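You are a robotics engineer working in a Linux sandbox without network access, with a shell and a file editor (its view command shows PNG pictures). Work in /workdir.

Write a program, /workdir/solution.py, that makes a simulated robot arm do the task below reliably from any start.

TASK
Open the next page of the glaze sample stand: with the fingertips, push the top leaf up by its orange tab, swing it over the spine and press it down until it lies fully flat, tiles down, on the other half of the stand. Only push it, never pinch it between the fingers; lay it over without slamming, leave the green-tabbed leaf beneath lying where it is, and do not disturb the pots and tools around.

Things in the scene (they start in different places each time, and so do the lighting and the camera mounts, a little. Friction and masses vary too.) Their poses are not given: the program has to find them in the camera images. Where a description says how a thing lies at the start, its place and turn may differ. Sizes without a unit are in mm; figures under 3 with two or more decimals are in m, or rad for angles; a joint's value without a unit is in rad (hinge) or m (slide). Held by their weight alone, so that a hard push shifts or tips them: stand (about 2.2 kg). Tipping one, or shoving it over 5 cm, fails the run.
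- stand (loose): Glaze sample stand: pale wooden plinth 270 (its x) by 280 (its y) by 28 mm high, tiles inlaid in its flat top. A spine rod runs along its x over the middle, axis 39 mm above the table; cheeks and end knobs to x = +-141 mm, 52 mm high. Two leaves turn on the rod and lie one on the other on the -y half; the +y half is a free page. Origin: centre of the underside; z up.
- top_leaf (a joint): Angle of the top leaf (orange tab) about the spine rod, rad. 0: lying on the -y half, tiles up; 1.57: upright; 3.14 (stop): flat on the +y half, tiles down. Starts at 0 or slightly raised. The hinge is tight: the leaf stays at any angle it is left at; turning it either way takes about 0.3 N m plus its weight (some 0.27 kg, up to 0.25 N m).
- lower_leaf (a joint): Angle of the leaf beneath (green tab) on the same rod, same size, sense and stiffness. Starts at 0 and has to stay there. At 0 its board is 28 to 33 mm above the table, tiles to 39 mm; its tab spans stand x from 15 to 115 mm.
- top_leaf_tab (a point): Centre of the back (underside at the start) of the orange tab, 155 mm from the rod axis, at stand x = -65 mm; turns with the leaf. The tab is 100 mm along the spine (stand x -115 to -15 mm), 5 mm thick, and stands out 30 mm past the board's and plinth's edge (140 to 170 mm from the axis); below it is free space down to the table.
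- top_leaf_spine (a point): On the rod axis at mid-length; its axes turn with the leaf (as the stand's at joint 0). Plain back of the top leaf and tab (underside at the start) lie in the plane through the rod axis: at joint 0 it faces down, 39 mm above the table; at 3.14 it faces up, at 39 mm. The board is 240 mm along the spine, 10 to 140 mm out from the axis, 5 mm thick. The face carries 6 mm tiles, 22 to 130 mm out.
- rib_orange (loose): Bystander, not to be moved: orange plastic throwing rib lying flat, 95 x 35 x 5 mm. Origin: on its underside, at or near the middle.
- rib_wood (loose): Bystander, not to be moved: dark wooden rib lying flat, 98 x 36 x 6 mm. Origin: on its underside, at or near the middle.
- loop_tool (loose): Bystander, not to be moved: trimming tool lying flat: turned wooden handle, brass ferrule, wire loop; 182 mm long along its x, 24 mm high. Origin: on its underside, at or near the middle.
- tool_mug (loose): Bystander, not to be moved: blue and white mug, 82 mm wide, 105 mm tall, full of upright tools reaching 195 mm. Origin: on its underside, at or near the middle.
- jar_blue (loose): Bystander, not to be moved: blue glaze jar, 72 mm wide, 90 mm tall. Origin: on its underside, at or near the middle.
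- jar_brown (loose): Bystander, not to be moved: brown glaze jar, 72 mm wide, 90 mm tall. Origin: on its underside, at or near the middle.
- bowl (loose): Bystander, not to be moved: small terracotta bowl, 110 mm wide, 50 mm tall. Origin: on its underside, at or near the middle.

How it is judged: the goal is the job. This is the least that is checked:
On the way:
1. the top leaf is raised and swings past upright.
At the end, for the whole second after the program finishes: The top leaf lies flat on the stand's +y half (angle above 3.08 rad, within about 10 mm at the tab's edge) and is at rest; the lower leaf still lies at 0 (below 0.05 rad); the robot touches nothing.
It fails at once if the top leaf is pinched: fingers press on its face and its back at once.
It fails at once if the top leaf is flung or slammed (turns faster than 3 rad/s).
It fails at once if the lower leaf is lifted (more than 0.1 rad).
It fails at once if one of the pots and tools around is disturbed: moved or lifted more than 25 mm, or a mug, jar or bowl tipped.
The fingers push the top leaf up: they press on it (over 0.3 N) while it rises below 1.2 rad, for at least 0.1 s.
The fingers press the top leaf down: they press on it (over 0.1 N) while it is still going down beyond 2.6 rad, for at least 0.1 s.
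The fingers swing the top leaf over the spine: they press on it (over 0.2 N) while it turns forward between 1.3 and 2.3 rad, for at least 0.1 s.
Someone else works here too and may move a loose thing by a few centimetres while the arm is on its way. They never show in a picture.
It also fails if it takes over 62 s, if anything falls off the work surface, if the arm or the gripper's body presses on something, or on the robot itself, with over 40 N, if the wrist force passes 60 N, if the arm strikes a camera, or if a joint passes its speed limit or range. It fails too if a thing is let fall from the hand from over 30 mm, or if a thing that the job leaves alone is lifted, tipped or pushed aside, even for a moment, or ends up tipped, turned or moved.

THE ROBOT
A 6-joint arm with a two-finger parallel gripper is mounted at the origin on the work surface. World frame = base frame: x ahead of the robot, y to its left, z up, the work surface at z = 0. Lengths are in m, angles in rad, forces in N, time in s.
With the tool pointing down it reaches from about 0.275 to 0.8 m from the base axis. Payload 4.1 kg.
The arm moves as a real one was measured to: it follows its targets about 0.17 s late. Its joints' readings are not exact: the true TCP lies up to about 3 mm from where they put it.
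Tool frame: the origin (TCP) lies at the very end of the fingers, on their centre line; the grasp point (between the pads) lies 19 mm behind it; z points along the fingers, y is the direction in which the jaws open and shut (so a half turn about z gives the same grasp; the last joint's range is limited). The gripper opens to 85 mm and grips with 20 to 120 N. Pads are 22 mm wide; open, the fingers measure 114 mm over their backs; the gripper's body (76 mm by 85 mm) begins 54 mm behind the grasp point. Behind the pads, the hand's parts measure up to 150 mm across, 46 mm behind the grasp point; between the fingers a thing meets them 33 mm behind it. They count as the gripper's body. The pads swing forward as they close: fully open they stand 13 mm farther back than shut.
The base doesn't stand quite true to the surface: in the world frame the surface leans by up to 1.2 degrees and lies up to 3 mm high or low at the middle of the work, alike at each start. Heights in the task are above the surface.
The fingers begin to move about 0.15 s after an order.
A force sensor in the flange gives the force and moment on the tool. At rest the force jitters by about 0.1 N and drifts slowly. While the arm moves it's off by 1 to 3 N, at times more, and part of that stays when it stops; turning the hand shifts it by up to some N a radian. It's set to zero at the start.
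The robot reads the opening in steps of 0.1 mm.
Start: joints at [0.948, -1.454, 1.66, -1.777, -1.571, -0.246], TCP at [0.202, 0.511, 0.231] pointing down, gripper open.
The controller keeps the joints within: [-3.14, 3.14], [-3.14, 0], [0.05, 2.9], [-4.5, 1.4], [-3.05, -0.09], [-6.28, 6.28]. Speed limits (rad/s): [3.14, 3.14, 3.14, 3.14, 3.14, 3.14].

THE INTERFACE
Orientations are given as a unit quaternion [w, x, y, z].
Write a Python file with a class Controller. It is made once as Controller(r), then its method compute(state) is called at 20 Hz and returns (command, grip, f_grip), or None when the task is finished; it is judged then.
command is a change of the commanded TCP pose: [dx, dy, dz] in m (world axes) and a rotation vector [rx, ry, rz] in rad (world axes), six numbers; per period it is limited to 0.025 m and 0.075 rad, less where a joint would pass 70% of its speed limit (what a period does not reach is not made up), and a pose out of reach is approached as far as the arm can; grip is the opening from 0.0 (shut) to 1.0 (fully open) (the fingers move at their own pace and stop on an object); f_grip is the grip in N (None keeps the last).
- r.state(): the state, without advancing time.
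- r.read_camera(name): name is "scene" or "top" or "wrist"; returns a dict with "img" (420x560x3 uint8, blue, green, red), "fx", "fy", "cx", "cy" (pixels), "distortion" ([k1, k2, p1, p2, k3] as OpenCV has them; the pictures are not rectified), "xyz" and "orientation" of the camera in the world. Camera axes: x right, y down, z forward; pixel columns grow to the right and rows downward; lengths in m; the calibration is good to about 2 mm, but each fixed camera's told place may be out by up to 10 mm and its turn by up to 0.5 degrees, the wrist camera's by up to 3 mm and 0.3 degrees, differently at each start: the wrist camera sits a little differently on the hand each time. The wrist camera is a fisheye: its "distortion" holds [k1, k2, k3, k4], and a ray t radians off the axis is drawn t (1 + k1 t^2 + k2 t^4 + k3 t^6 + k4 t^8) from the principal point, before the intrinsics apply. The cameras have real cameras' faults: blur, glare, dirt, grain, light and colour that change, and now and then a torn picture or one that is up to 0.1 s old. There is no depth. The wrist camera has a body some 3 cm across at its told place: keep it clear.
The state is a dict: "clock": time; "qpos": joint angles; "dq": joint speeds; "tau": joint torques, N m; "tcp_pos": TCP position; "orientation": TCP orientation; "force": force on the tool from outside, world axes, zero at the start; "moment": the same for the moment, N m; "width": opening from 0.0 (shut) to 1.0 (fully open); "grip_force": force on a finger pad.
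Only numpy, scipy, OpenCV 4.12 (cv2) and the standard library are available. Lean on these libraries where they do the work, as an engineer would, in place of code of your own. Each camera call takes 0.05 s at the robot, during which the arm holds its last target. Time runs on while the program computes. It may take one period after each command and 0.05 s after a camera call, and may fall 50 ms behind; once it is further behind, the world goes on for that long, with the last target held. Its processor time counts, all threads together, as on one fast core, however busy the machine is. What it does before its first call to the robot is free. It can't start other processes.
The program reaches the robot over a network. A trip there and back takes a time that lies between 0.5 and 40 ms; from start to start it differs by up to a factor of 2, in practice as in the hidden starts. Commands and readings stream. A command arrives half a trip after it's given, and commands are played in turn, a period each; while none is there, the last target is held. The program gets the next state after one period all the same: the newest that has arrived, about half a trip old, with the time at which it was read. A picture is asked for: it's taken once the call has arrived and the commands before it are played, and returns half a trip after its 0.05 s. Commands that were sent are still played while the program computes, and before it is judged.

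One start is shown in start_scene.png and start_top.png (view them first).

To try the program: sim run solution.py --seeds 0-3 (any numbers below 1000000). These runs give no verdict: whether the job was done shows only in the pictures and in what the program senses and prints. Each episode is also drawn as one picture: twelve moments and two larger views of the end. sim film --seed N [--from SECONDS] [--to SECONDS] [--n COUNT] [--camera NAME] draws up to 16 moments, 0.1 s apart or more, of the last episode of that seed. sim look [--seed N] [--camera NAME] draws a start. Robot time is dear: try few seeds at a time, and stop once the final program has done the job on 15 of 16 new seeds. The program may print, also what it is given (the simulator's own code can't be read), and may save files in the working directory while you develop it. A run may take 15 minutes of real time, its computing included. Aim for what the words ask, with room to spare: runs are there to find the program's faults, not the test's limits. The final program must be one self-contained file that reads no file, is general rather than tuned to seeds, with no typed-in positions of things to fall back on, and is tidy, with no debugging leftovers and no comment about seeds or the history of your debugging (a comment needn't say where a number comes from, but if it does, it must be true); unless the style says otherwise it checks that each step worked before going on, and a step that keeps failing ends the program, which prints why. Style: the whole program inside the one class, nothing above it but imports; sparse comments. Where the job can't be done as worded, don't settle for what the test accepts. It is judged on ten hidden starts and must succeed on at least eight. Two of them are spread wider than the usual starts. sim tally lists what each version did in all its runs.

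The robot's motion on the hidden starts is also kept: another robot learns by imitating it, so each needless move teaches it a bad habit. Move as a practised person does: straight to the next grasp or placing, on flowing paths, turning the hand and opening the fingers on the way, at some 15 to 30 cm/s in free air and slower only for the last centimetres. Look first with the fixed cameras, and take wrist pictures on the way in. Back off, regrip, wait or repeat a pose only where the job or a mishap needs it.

View /workdir/start_scene.png

View /workdir/start_top.png

```bash
cd /workdir; ls -la; sim --help; sim run --help; sim look --help; sim film --help; nproc; python3 -V
```

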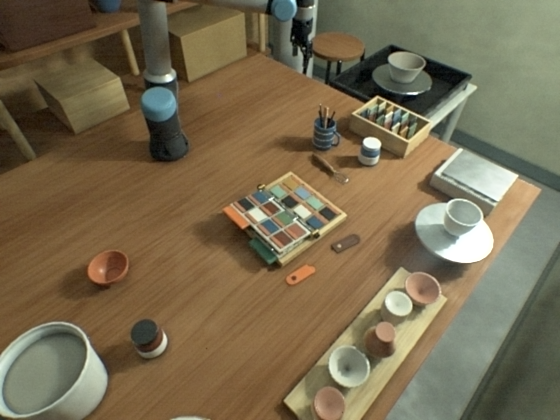

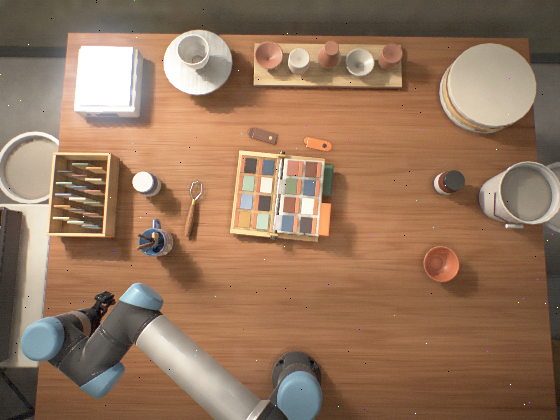

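```text
total 696
drwxr-xr-x  3 agent agent   4096 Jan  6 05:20 .
drwxr-xr-x 23 root  root    4096 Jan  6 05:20 ..
drwxr-xr-x  2 agent agent   4096 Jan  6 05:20 pics
-rw-r--r--  1 agent agent 324922 Jan  1  1970 start_scene.png
-rw-r--r--  1 agent agent 368745 Jan  1  1970 start_top.png
usage: sim [-h] {run,look,film,tally} ...

positional arguments:
  {run,look,film,tally}

options:
  -h, --help            show this help message and exit
usage: sim run [-h] [--seeds SEEDS] [--film] program

positional arguments:
  program

options:
  -h, --help     show this help message and exit
  --seeds SEEDS
  --film
usage: sim look [-h] [--seed SEED] [--camera CAMERA]

options:
  -h, --help       show this help message and exit
  --seed SEED
  --camera CAMERA
usage: sim film [-h] [--seed SEED] [--from START] [--to STOP] [--n N]
                [--camera CAMERA]

options:
  -h, --help       show this help message and exit
  --seed SEED
  --from START
  --to STOP
  --n N
  --camera CAMERA
4
Python 3.13.15
```

```bash
cd /workdir; mkdir -p dev; cat > dev/grab.py <<'E'
import numpy as np, cv2, pickle, time, os
class Controller:
    def __init__(s, r):
        s.r=r; s.n=0
        d={}
        for k in ['top','scene','wrist']:
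            d[k]=r.read_camera(k)
        d['state']=r.state()
        i=0
        while os.path.exists(f'/workdir/dev/g{i}.pkl'): i+=1
        pickle.dump(d,open(f'/workdir/dev/g{i}.pkl','wb'))
        print(i,{k:{a:b for a,b in v.items() if a!='img'} for k,v in d.items()})
    def compute(s,st): return None
E
sim run dev/grab.py --seeds 0-1; for i in 2 3 4 5 6 7 8 9; do sim look --seed $i --camera top; done; ls pics dev
```

```text
seed 0: ran (1.47 s)
  peaks (forces smoothed over 0.04 s; joint_speed as a share of its limit): {'wrist_N': 0.02, 'joint_speed': 0.0}
  printed:
    0 {'top': {'fx': 428.39124999999996, 'fy': 428.39124999999996, 'cx': 276.79625000000004, 'cy': 189.97875, 'distortion': array([0., 0., 0., 0., 0.]), 'xyz': array([0.34852912, 0.04136411, 1.36266259]), 'orientation': array([ 0.06180309, -0.70078031,  0.70776214, -0.06449882])}, 'scene': {'fx': 372.64500000000004, 'fy': 372.64500000000004, 'cx': 279.5, 'cy': 209.5, 'distortion': array([-0.05,  0.06,  0.  ,  0.  ,  0.  ]), 'xyz': array([ 1.06524889, -0.53605019,  0.96354988]), 'orientation': array([-0.32829114,  0.87723485,  0.3297833 , -0.11801239])}, 'wrist': {'fx': 187.1625, 'fy': 187.4775, 'cx': 292.49375000000003, 'cy': 209.80625, 'distortion': array([-0.01837, -0.00676,  0.00144, -0.0001 ]), 'xyz': array([0.2315126 , 0.59065225, 0.37406726]), 'orientation': array([ 0.16335174,  0.96863725, -0.18459771, -0.03133322])}, 'state': {'clock': 0.1667, 'qpos': array([ 0.947904, -1.4535  ,  1.659996, -1.777296, -1.5708  , -0.246096]), 'dq': array([ 0.00053774, -0.00158464, -0.00043466, -0.00116609,  0.00035142,
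           -0.00133343]), 'tau': array([ 3.78458085e-01, -2.80038278e+01, -2.26814323e+01, -2.50199046e+00,
            2.26815431e-02, -2.29663924e-02]), 'tcp_pos': array([0.20235095, 0.51140575, 0.23130766]), 'orientation': array([1.09335795e-06, 8.27025826e-01, 5.62163929e-01, 2.35601067e-06]), 'force': array([0.15255796, 0.02444487, 0.04920355]), 'moment': array([ 0.00784097, -0.00092612,  0.00112316]), 'grip_force': 0.0, 'width': 0.9998360655737705}}
seed 1: ran (1.47 s)
  peaks (forces smoothed over 0.04 s; joint_speed as a share of its limit): {'wrist_N': 0.02, 'joint_speed': 0.0}
  printed:
    1 {'top': {'fx': 428.39124999999996, 'fy': 428.39124999999996, 'cx': 276.79625000000004, 'cy': 189.97875, 'distortion': array([0., 0., 0., 0., 0.]), 'xyz': array([0.32586187, 0.05348336, 1.38024855]), 'orientation': array([ 0.06718521, -0.69688599,  0.71110693, -0.06452131])}, 'scene': {'fx': 372.64500000000004, 'fy': 372.64500000000004, 'cx': 279.5, 'cy': 209.5, 'distortion': array([-0.05,  0.06,  0.  ,  0.  ,  0.  ]), 'xyz': array([ 1.07028172, -0.55638298,  0.92144423]), 'orientation': array([-0.34444245,  0.87377032,  0.32254557, -0.11768255])}, 'wrist': {'fx': 187.1625, 'fy': 187.4775, 'cx': 292.49375000000003, 'cy': 209.80625, 'distortion': array([-0.01837, -0.00676,  0.00144, -0.0001 ]), 'xyz': array([0.23151297, 0.59065202, 0.37406652]), 'orientation': array([ 0.1633517 ,  0.96863725, -0.18459774, -0.03133318])}, 'state': {'clock': 0.1667, 'qpos': array([ 0.947904, -1.4535  ,  1.659996, -1.777296, -1.5708  , -0.246096]), 'dq': array([ 0.00123363, -0.00023099,  0.00111967, -0.00172702,  0.00109235,
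           -0.00166606]), 'tau': array([ 4.04724426e-01, -2.79772727e+01, -2.26650919e+01, -2.48145033e+00,
            1.92483895e-02, -1.21219518e-02]), 'tcp_pos': array([0.20235095, 0.51140575, 0.23130766]), 'orientation': array([1.09335795e-06, 8.27025826e-01, 5.62163929e-01, 2.35601067e-06]), 'force': array([-0.02718131,  0.18519295, -0.08213589]), 'moment': array([ 0.00612225,  0.00128351, -0.00038667]), 'grip_force': 0.0, 'width': 0.9998360655737705}}
2 run
picture: /workdir/pics/look_1.png
picture: /workdir/pics/look_2.png
picture: /workdir/pics/look_3.png
picture: /workdir/pics/look_4.png
picture: /workdir/pics/look_5.png
picture: /workdir/pics/look_6.png
picture: /workdir/pics/look_7.png
picture: /workdir/pics/look_8.png
dev:
g0.pkl
g1.pkl
grab.py

pics:
look_1.png
look_2.png
look_3.png
look_4.png
look_5.png
look_6.png
look_7.png
look_8.png
```

```bash
cd /workdir; python3 -c "
import cv2,numpy as np,pickle
ims=[cv2.imread(f'pics/look_{i}.png') for i in range(1,9)]
print(ims[0].shape)
ims.append(pickle.load(open('dev/g1.pkl','rb'))['top']['img'])
cv2.imwrite('dev/m.png',np.vstack([np.hstack(ims[i:i+3]) for i in (0,3,6)]))
d=pickle.load(open('dev/g0.pkl','rb'))
a=cv2.resize(d['top']['img'][110:270,200:380],None,fx=5,fy=5,interpolation=cv2.INTER_CUBIC)
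b=cv2.resize(d['scene']['img'][140:300,200:380],None,fx=5,fy=5,interpolation=cv2.INTER_CUBIC)
cv2.imwrite('dev/z.png',np.hstack([a,b]))
cv2.imwrite('dev/w.png',d['wrist']['img'])
"
```

View /workdir/dev/m.png

View /workdir/dev/z.png

View /workdir/dev/w.png

```text
(420, 560, 3)
```

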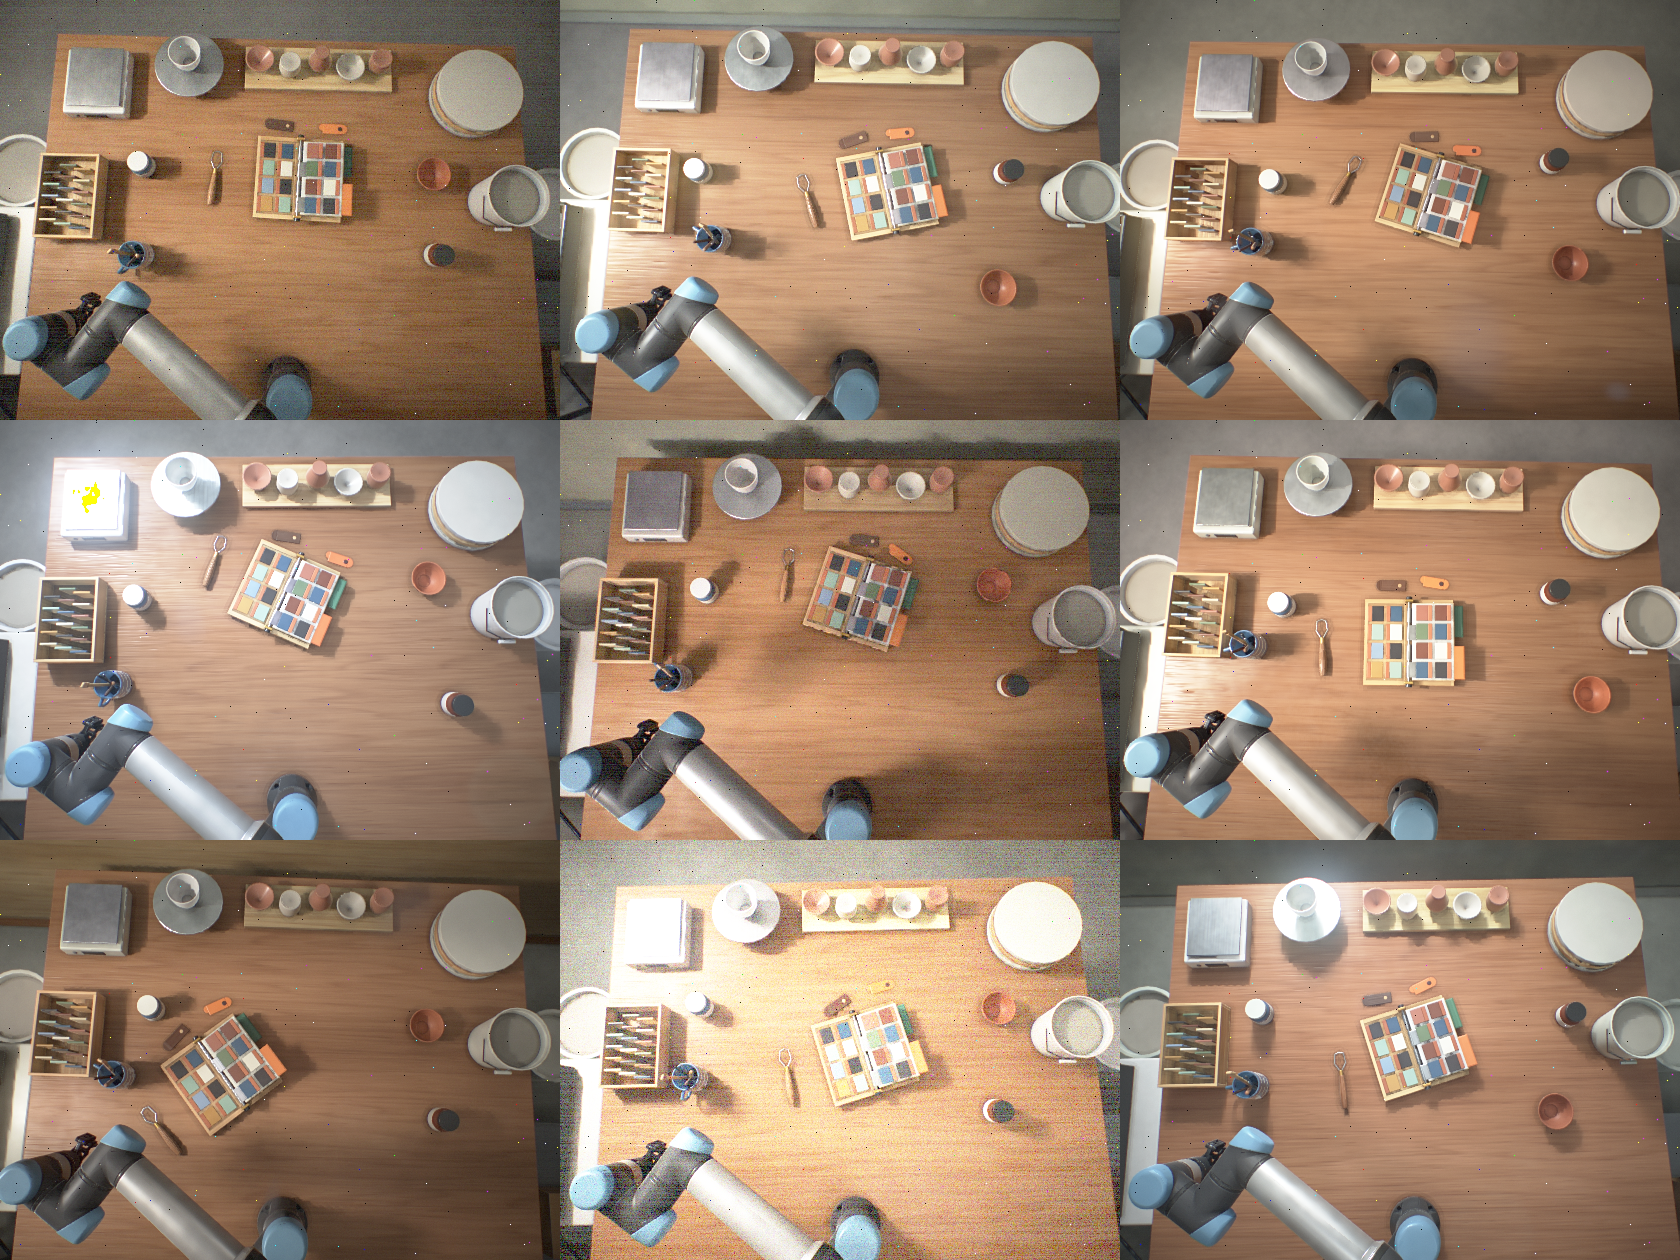

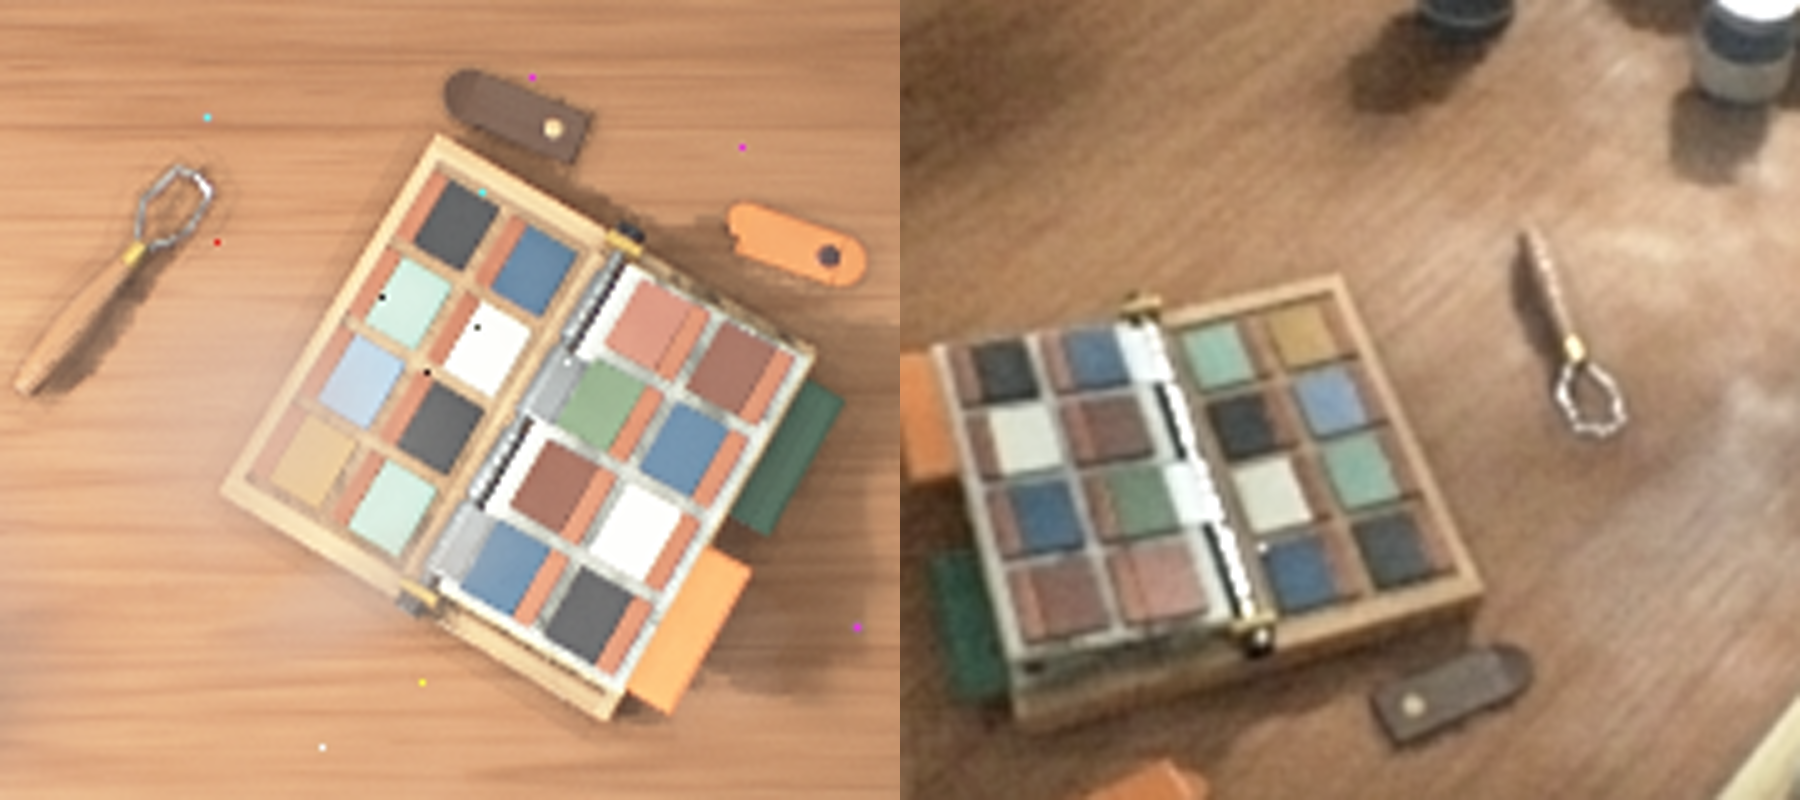

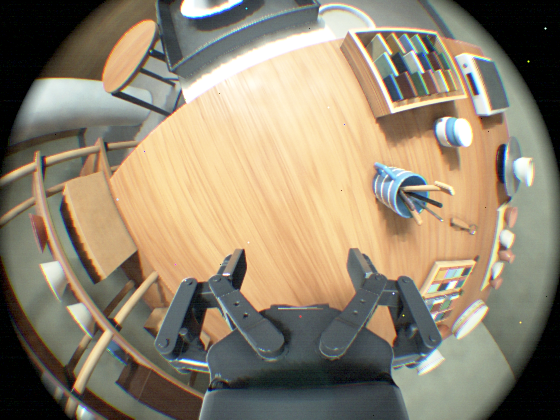

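```bash
cd /workdir; cat > dev/survey.py <<'E'
import numpy as np, cv2, pickle
from scipy.spatial.transform import Rotation as R
class Controller:
    def __init__(s, r):
        s.r=r; st=r.state(); s.p=st['tcp_pos'].copy(); s.R=R.from_quat(st['orientation'],scalar_first=True)
        s.log=[]; s.pics=[]; s.g=s.run()
    def go(s,p,yaw,tilt,T,pics=0):
        R1=R.from_euler('z',yaw+np.pi/2)*R.from_euler('y',-tilt)*R.from_euler('x',np.pi)
        p0,R0=s.p.copy(),s.R; n=int(T*20); rv=(R1*R0.inv()).as_rotvec()
        for i in range(1,n+1):
            u=i/n; u=u*u*(3-2*u); q=p0+(np.array(p)-p0)*u; Q=R.from_rotvec(rv*u)*R0
            c=np.r_[q-s.p,(Q*s.R.inv()).as_rotvec()]; s.p,s.R=q,Q
            if pics and i%pics==0: s.pics.append(('move',s.r.state(),s.r.read_camera('wrist'),s.r.state()))
            yield c
        for i in range(10): yield np.zeros(6)
        s.pics.append(('still',s.r.state(),s.r.read_camera('wrist'),s.r.state()))
    def run(s):
        y=-0.52
        yield from s.go([.45,.05,.24],y,0,2.5,4)
        yield from s.go([.53,-.03,.13],y,0,1)
        yield from s.go([.50,-.12,.13],y,0.3,1)
        yield from s.go([.40,-.17,.09],y,0.95,1.5,3)
        for k in ('top','scene'): s.pics.append((k,None,s.r.read_camera(k),None))
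        pickle.dump((s.log,s.pics),open('/workdir/dev/survey.pkl','wb'))
    def compute(s,st):
        s.log.append((st,s.p.copy()))
        c=next(s.g,None)
        return None if c is None else (c,0.,20)
E
sim run dev/survey.py --seeds 0; python3 -c "
import pickle,cv2,numpy as np
l,p=pickle.load(open('dev/survey.pkl','rb'))
ims=[x[2]['img'] for x in p if x[0]!='move']
cv2.imwrite('dev/m.png',np.vstack([np.hstack(ims[:3]),np.hstack(ims[3:6])]))
for st,c in l[:62]: print(round(st['clock'],3),st['tcp_pos'].round(4),c.round(4),st['force'].round(1),round(st['width'],2))
for k,a,c,b in p:
  if a: print(k,a['clock'],b['clock'],a['tcp_pos'].round(4),b['tcp_pos'].round(4),c['xyz'].round(4),c.keys())
"
```

View /workdir/dev/m.png

```text
seed 0: ran (10.99 s)
  peaks (forces smoothed over 0.04 s; joint_speed as a share of its limit): {'wrist_N': 1.47, 'joint_speed': 0.22}
seed 0 drawn, picture: /workdir/pics/film_3_0.png
1 run
0.0 [0.2024 0.5114 0.2313] [0.2024 0.5114 0.2313] [0. 0. 0.] 1.0
0.05 [0.2024 0.5114 0.2313] [0.2026 0.5109 0.2313] [-0.1 -0.   0. ] 1.0
0.1 [0.2024 0.5113 0.2313] [0.2035 0.5093 0.2313] [-0.1 -0.   0.1] 1.0
0.15 [0.2026 0.511  0.2313] [0.2049 0.5066 0.2314] [-0.3  0.5 -0. ] 1.0
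0.267 [0.2039 0.5086 0.2313] [0.2069 0.503  0.2315] [-0.2 -0.2 -0.3] 0.84
0.317 [0.2045 0.5073 0.2314] [0.2093 0.4985 0.2316] [-0.8  0.4  0.2] 0.76
0.367 [0.2056 0.5053 0.2314] [0.2122 0.4931 0.2317] [-0.9  1.1 -0.1] 0.68
0.417 [0.2073 0.5023 0.2314] [0.2156 0.4868 0.2318] [-0.9  0.8 -0.3] 0.59
0.525 [0.212  0.4936 0.2316] [0.2193 0.4797 0.2319] [-0.2  0.  -0.8] 0.39
0.575 [0.2139 0.49   0.2317] [0.2235 0.4719 0.2321] [-0.8  1.6 -1.2] 0.3
0.625 [0.2164 0.4854 0.2318] [0.2281 0.4634 0.2322] [-1.   1.  -0.3] 0.21
0.675 [0.2196 0.4796 0.2319] [0.233  0.4542 0.2324] [-1.4  1.3 -0.2] 0.11
0.792 [0.228  0.4641 0.2323] [0.2383 0.4444 0.2326] [ 0.1  0.2 -0.3] 0.0
0.842 [0.2308 0.4588 0.2324] [0.2439 0.4341 0.2328] [-0.6  0.6 -0.2] 0.0
0.892 [0.2343 0.4524 0.2325] [0.2497 0.4231 0.233 ] [-0.7  0.9 -1. ] 0.0
0.942 [0.2386 0.4445 0.2326] [0.2558 0.4117 0.2332] [-0.8  0.  -0.4] 0.0
1.05 [0.2489 0.4255 0.233 ] [0.2622 0.3999 0.2334] [ 0.4 -0.6 -0.3] 0.0
1.1 [0.2527 0.4184 0.2332] [0.2688 0.3877 0.2336] [-0.4  1.1 -0.4] 0.0
1.15 [0.2571 0.4103 0.2333] [0.2755 0.3751 0.2339] [-0.   1.  -0.3] 0.0
1.2 [0.2623 0.4006 0.2335] [0.2825 0.3622 0.2341] [ 0.4  1.6 -0.6] 0.0
1.317 [0.2752 0.3769 0.234 ] [0.2895 0.349  0.2344] [-0.  -0.4 -0.8] 0.0
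1.367 [0.2792 0.3692 0.2341] [0.2967 0.3356 0.2346] [-0.6  2.4 -0.7] 0.0
1.417 [0.284  0.3603 0.2343] [0.304  0.322  0.2349] [-0.8  1.3 -0.8] 0.0
1.467 [0.2897 0.3498 0.2345] [0.3113 0.3083 0.2351] [-0.2  1.1 -0.2] 0.0
1.575 [0.3028 0.3256 0.2349] [0.3187 0.2945 0.2354] [ 0.7 -0.5  0. ] 0.0
1.625 [0.3074 0.3169 0.2351] [0.3262 0.2807 0.2357] [-0.   1.5  0.6] 0.0
1.675 [0.3127 0.3071 0.2353] [0.3336 0.2669 0.2359] [-0.6  0.7 -0.1] 0.0
1.725 [0.3187 0.2959 0.2355] [0.341  0.2531 0.2362] [ 0.2  1.5 -0.6] 0.0
1.833 [0.3323 0.2709 0.2359] [0.3484 0.2394 0.2364] [ 0.9 -0.7 -0.3] 0.0
1.883 [0.337  0.2619 0.2361] [0.3556 0.2258 0.2367] [ 0.4  0.6 -0.4] 0.0
1.933 [0.3422 0.2521 0.2363] [0.3628 0.2124 0.2369] [0.7 1.2 0.4] 0.0
1.983 [0.3482 0.2411 0.2365] [0.3699 0.1992 0.2372] [ 0.3  0.3 -0.4] 0.0
2.092 [0.3614 0.2166 0.2369] [0.3768 0.1863 0.2374] [ 1.3 -0.8 -0.6] 0.0
2.142 [0.3659 0.2079 0.237 ] [0.3836 0.1737 0.2377] [ 0.   1.3 -0.2] 0.0
2.192 [0.3709 0.1986 0.2372] [0.3902 0.1615 0.2379] [-0.2  0.6 -0.3] 0.0
2.242 [0.3765 0.1882 0.2374] [0.3965 0.1497 0.2381] [0.6 0.2 0.2] 0.0
2.35 [0.3887 0.1656 0.2378] [0.4026 0.1383 0.2383] [ 1.5 -1.3 -0.5] 0.0
2.4 [0.3928 0.1577 0.2379] [0.4085 0.1274 0.2385] [ 0.5  0.7 -0.7] 0.0
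2.45 [0.3972 0.1493 0.2381] [0.4141 0.117  0.2387] [ 0.2  1.3 -0.4] 0.0
2.5 [0.4022 0.1402 0.2383] [0.4193 0.1072 0.2389] [ 0.3  0.4 -0.3] 0.0
2.608 [0.4126 0.1207 0.2387] [0.4242 0.098  0.2391] [ 1.6 -1.2 -0.4] 0.0
2.658 [0.416  0.114  0.2388] [0.4288 0.0895 0.2393] [ 0.5  0.5 -0.2] 0.0
2.708 [0.4197 0.1072 0.2389] [0.433  0.0817 0.2394] [ 0.6  0.7 -0.7] 0.0
2.758 [0.4236 0.0998 0.2391] [0.4368 0.0746 0.2395] [ 1.5  1.  -0.8] 0.0
2.867 [0.4316 0.0848 0.2394] [0.4402 0.0683 0.2397] [ 1.2 -1.2  0. ] 0.0
2.917 [0.4342 0.0798 0.2394] [0.4431 0.0629 0.2398] [ 1.4  0.5 -0.4] 0.0
2.967 [0.4368 0.0749 0.2395] [0.4455 0.0584 0.2398] [1.  0.6 0.2] 0.0
3.017 [0.4395 0.07   0.2396] [0.4474 0.0548 0.2399] [ 0.6 -1.   0.3] 0.0
3.133 [0.4446 0.0602 0.2398] [0.4488 0.0522 0.24  ] [ 1.1 -0.8 -0.5] 0.0
3.183 [0.446  0.0576 0.2398] [0.4497 0.0505 0.24  ] [ 0.9 -0.4 -0.4] 0.0
3.233 [0.4472 0.0553 0.2399] [0.45 0.05 0.24] [ 1.2 -0.4 -0.4] 0.0
3.283 [0.4482 0.0534 0.2399] [0.45 0.05 0.24] [ 0.9 -0.1 -0. ] 0.0
3.333 [0.4489 0.052  0.2399] [0.45 0.05 0.24] [ 1.1 -0.1 -0.3] 0.0
3.383 [0.4494 0.0512 0.2399] [0.45 0.05 0.24] [ 0.9 -0.2 -0.4] 0.0
3.433 [0.4496 0.0507 0.24  ] [0.45 0.05 0.24] [ 0.7 -0.1 -0.3] 0.0
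3.483 [0.4498 0.0504 0.24  ] [0.45 0.05 0.24] [0.5 0.2 0.1] 0.0
3.533 [0.4499 0.0502 0.24  ] [0.45 0.05 0.24] [ 0.7  0.6 -0.1] 0.0
3.583 [0.4499 0.0501 0.24  ] [0.45 0.05 0.24] [ 0.6  0.1 -0. ] 0.0
3.633 [0.45   0.0501 0.24  ] [0.45 0.05 0.24] [ 0.3  0.2 -0.5] 0.0
3.683 [0.45 0.05 0.24] [0.45 0.05 0.24] [ 0.6  0.5 -0.2] 0.0
3.733 [0.45 0.05 0.24] [0.45 0.05 0.24] [ 0.6  0.4 -0.4] 0.0
3.842 [0.45 0.05 0.24] [0.4506 0.0494 0.2392] [ 0.4  0.1 -0.4] 0.0
move 0.15 0.2167 [0.2026 0.511  0.2313] [0.2033 0.5097 0.2313] [0.2318 0.5901 0.3741] dict_keys(['img', 'fx', 'fy', 'cx', 'cy', 'distortion', 'xyz', 'orientation'])
move 0.4167 0.475 [0.2073 0.5023 0.2314] [0.2098 0.4976 0.2315] [0.237  0.5809 0.3742] dict_keys(['img', 'fx', 'fy', 'cx', 'cy', 'distortion', 'xyz', 'orientation'])
move 0.675 0.7417 [0.2196 0.4796 0.2319] [0.2247 0.4703 0.2321] [0.2501 0.5574 0.3747] dict_keys(['img', 'fx', 'fy', 'cx', 'cy', 'distortion', 'xyz', 'orientation'])
move 0.9417 1.0 [0.2386 0.4445 0.2326] [0.2444 0.4339 0.2329] [0.2702 0.5217 0.3754] dict_keys(['img', 'fx', 'fy', 'cx', 'cy', 'distortion', 'xyz', 'orientation'])
move 1.2 1.2667 [0.2623 0.4006 0.2335] [0.2702 0.3861 0.2338] [0.2952 0.4771 0.3763] dict_keys(['img', 'fx', 'fy', 'cx', 'cy', 'distortion', 'xyz', 'orientation'])
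move 1.4667 1.525 [0.2897 0.3498 0.2345] [0.2972 0.3361 0.2347] [0.3239 0.4256 0.3773] dict_keys(['img', 'fx', 'fy', 'cx', 'cy', 'distortion', 'xyz', 'orientation'])
move 1.725 1.7833 [0.3187 0.2959 0.2355] [0.3265 0.2817 0.2357] [0.3542 0.3711 0.3783] dict_keys(['img', 'fx', 'fy', 'cx', 'cy', 'distortion', 'xyz', 'orientation'])
move 1.9833 2.0417 [0.3482 0.2411 0.2365] [0.3558 0.2271 0.2367] [0.385  0.3156 0.3793] dict_keys(['img', 'fx', 'fy', 'cx', 'cy', 'distortion', 'xyz', 'orientation'])
move 2.2417 2.3 [0.3765 0.1882 0.2374] [0.3835 0.1753 0.2377] [0.4145 0.2623 0.3803] dict_keys(['img', 'fx', 'fy', 'cx', 'cy', 'distortion', 'xyz', 'orientation'])
move 2.5 2.5583 [0.4022 0.1402 0.2383] [0.4082 0.129  0.2386] [0.4411 0.2139 0.3811] dict_keys(['img', 'fx', 'fy', 'cx', 'cy', 'distortion', 'xyz', 'orientation'])
move 2.7583 2.8167 [0.4236 0.0998 0.2391] [0.4283 0.0911 0.2393] [0.4634 0.1734 0.3819] dict_keys(['img', 'fx', 'fy', 'cx', 'cy', 'distortion', 'xyz', 'orientation'])
move 3.0167 3.0833 [0.4395 0.07   0.2396] [0.4428 0.0638 0.2398] [0.4796 0.1437 0.3824] dict_keys(['img', 'fx', 'fy', 'cx', 'cy', 'distortion', 'xyz', 'orientation'])
still 3.7333 3.7917 [0.45 0.05 0.24] [0.45 0.05 0.24] [0.4902 0.1243 0.3828] dict_keys(['img', 'fx', 'fy', 'cx', 'cy', 'distortion', 'xyz', 'orientation'])
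still 5.2917 5.3583 [ 0.53 -0.03  0.13] [ 0.53 -0.03  0.13] [0.5702 0.0443 0.2728] dict_keys(['img', 'fx', 'fy', 'cx', 'cy', 'distortion', 'xyz', 'orientation'])
still 6.8583 6.9167 [ 0.5  -0.12  0.13] [ 0.5  -0.12  0.13] [ 0.5174 -0.0856  0.2913] dict_keys(['img', 'fx', 'fy', 'cx', 'cy', 'distortion', 'xyz', 'orientation'])
move 7.0167 7.0833 [ 0.5  -0.12  0.13] [ 0.4997 -0.1201  0.1299] [ 0.5173 -0.0857  0.2913] dict_keys(['img', 'fx', 'fy', 'cx', 'cy', 'distortion', 'xyz', 'orientation'])
move 7.2333 7.2917 [ 0.4981 -0.1209  0.1292] [ 0.4965 -0.1217  0.1286] [ 0.5141 -0.0885  0.291 ] dict_keys(['img', 'fx', 'fy', 'cx', 'cy', 'distortion', 'xyz', 'orientation'])
move 7.4417 7.5 [ 0.4919 -0.124   0.1267] [ 0.4889 -0.1254  0.1255] [ 0.5044 -0.0977  0.2898] dict_keys(['img', 'fx', 'fy', 'cx', 'cy', 'distortion', 'xyz', 'orientation'])
move 7.65 7.7083 [ 0.4816 -0.1291  0.1226] [ 0.4777 -0.131   0.121 ] [ 0.4887 -0.1124  0.2872] dict_keys(['img', 'fx', 'fy', 'cx', 'cy', 'distortion', 'xyz', 'orientation'])
move 7.8583 7.9167 [ 0.4687 -0.1356  0.1173] [ 0.4642 -0.1377  0.1155] [ 0.4688 -0.131   0.2829] dict_keys(['img', 'fx', 'fy', 'cx', 'cy', 'distortion', 'xyz', 'orientation'])
move 8.0667 8.125 [ 0.4542 -0.1428  0.1115] [ 0.4495 -0.1451  0.1095] [ 0.4466 -0.1518  0.2767] dict_keys(['img', 'fx', 'fy', 'cx', 'cy', 'distortion', 'xyz', 'orientation'])
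move 8.275 8.3333 [ 0.4394 -0.1502  0.1055] [ 0.4349 -0.1524  0.1037] [ 0.424  -0.1729  0.269 ] dict_keys(['img', 'fx', 'fy', 'cx', 'cy', 'distortion', 'xyz', 'orientation'])
move 8.4833 8.55 [ 0.4255 -0.1572  0.1   ] [ 0.421  -0.1594  0.0981] [ 0.4028 -0.1925  0.2604] dict_keys(['img', 'fx', 'fy', 'cx', 'cy', 'distortion', 'xyz', 'orientation'])
move 8.7 8.7583 [ 0.4135 -0.1632  0.0952] [ 0.4105 -0.1647  0.094 ] [ 0.3847 -0.2092  0.252 ] dict_keys(['img', 'fx', 'fy', 'cx', 'cy', 'distortion', 'xyz', 'orientation'])
move 8.9083 8.975 [ 0.405  -0.1675  0.0919] [ 0.403  -0.1685  0.0911] [ 0.3721 -0.2207  0.2455] dict_keys(['img', 'fx', 'fy', 'cx', 'cy', 'distortion', 'xyz', 'orientation'])
still 9.525 9.5833 [ 0.4  -0.17  0.09] [ 0.4  -0.17  0.09] [ 0.3649 -0.2271  0.2417] dict_keys(['img', 'fx', 'fy', 'cx', 'cy', 'distortion', 'xyz', 'orientation'])
```

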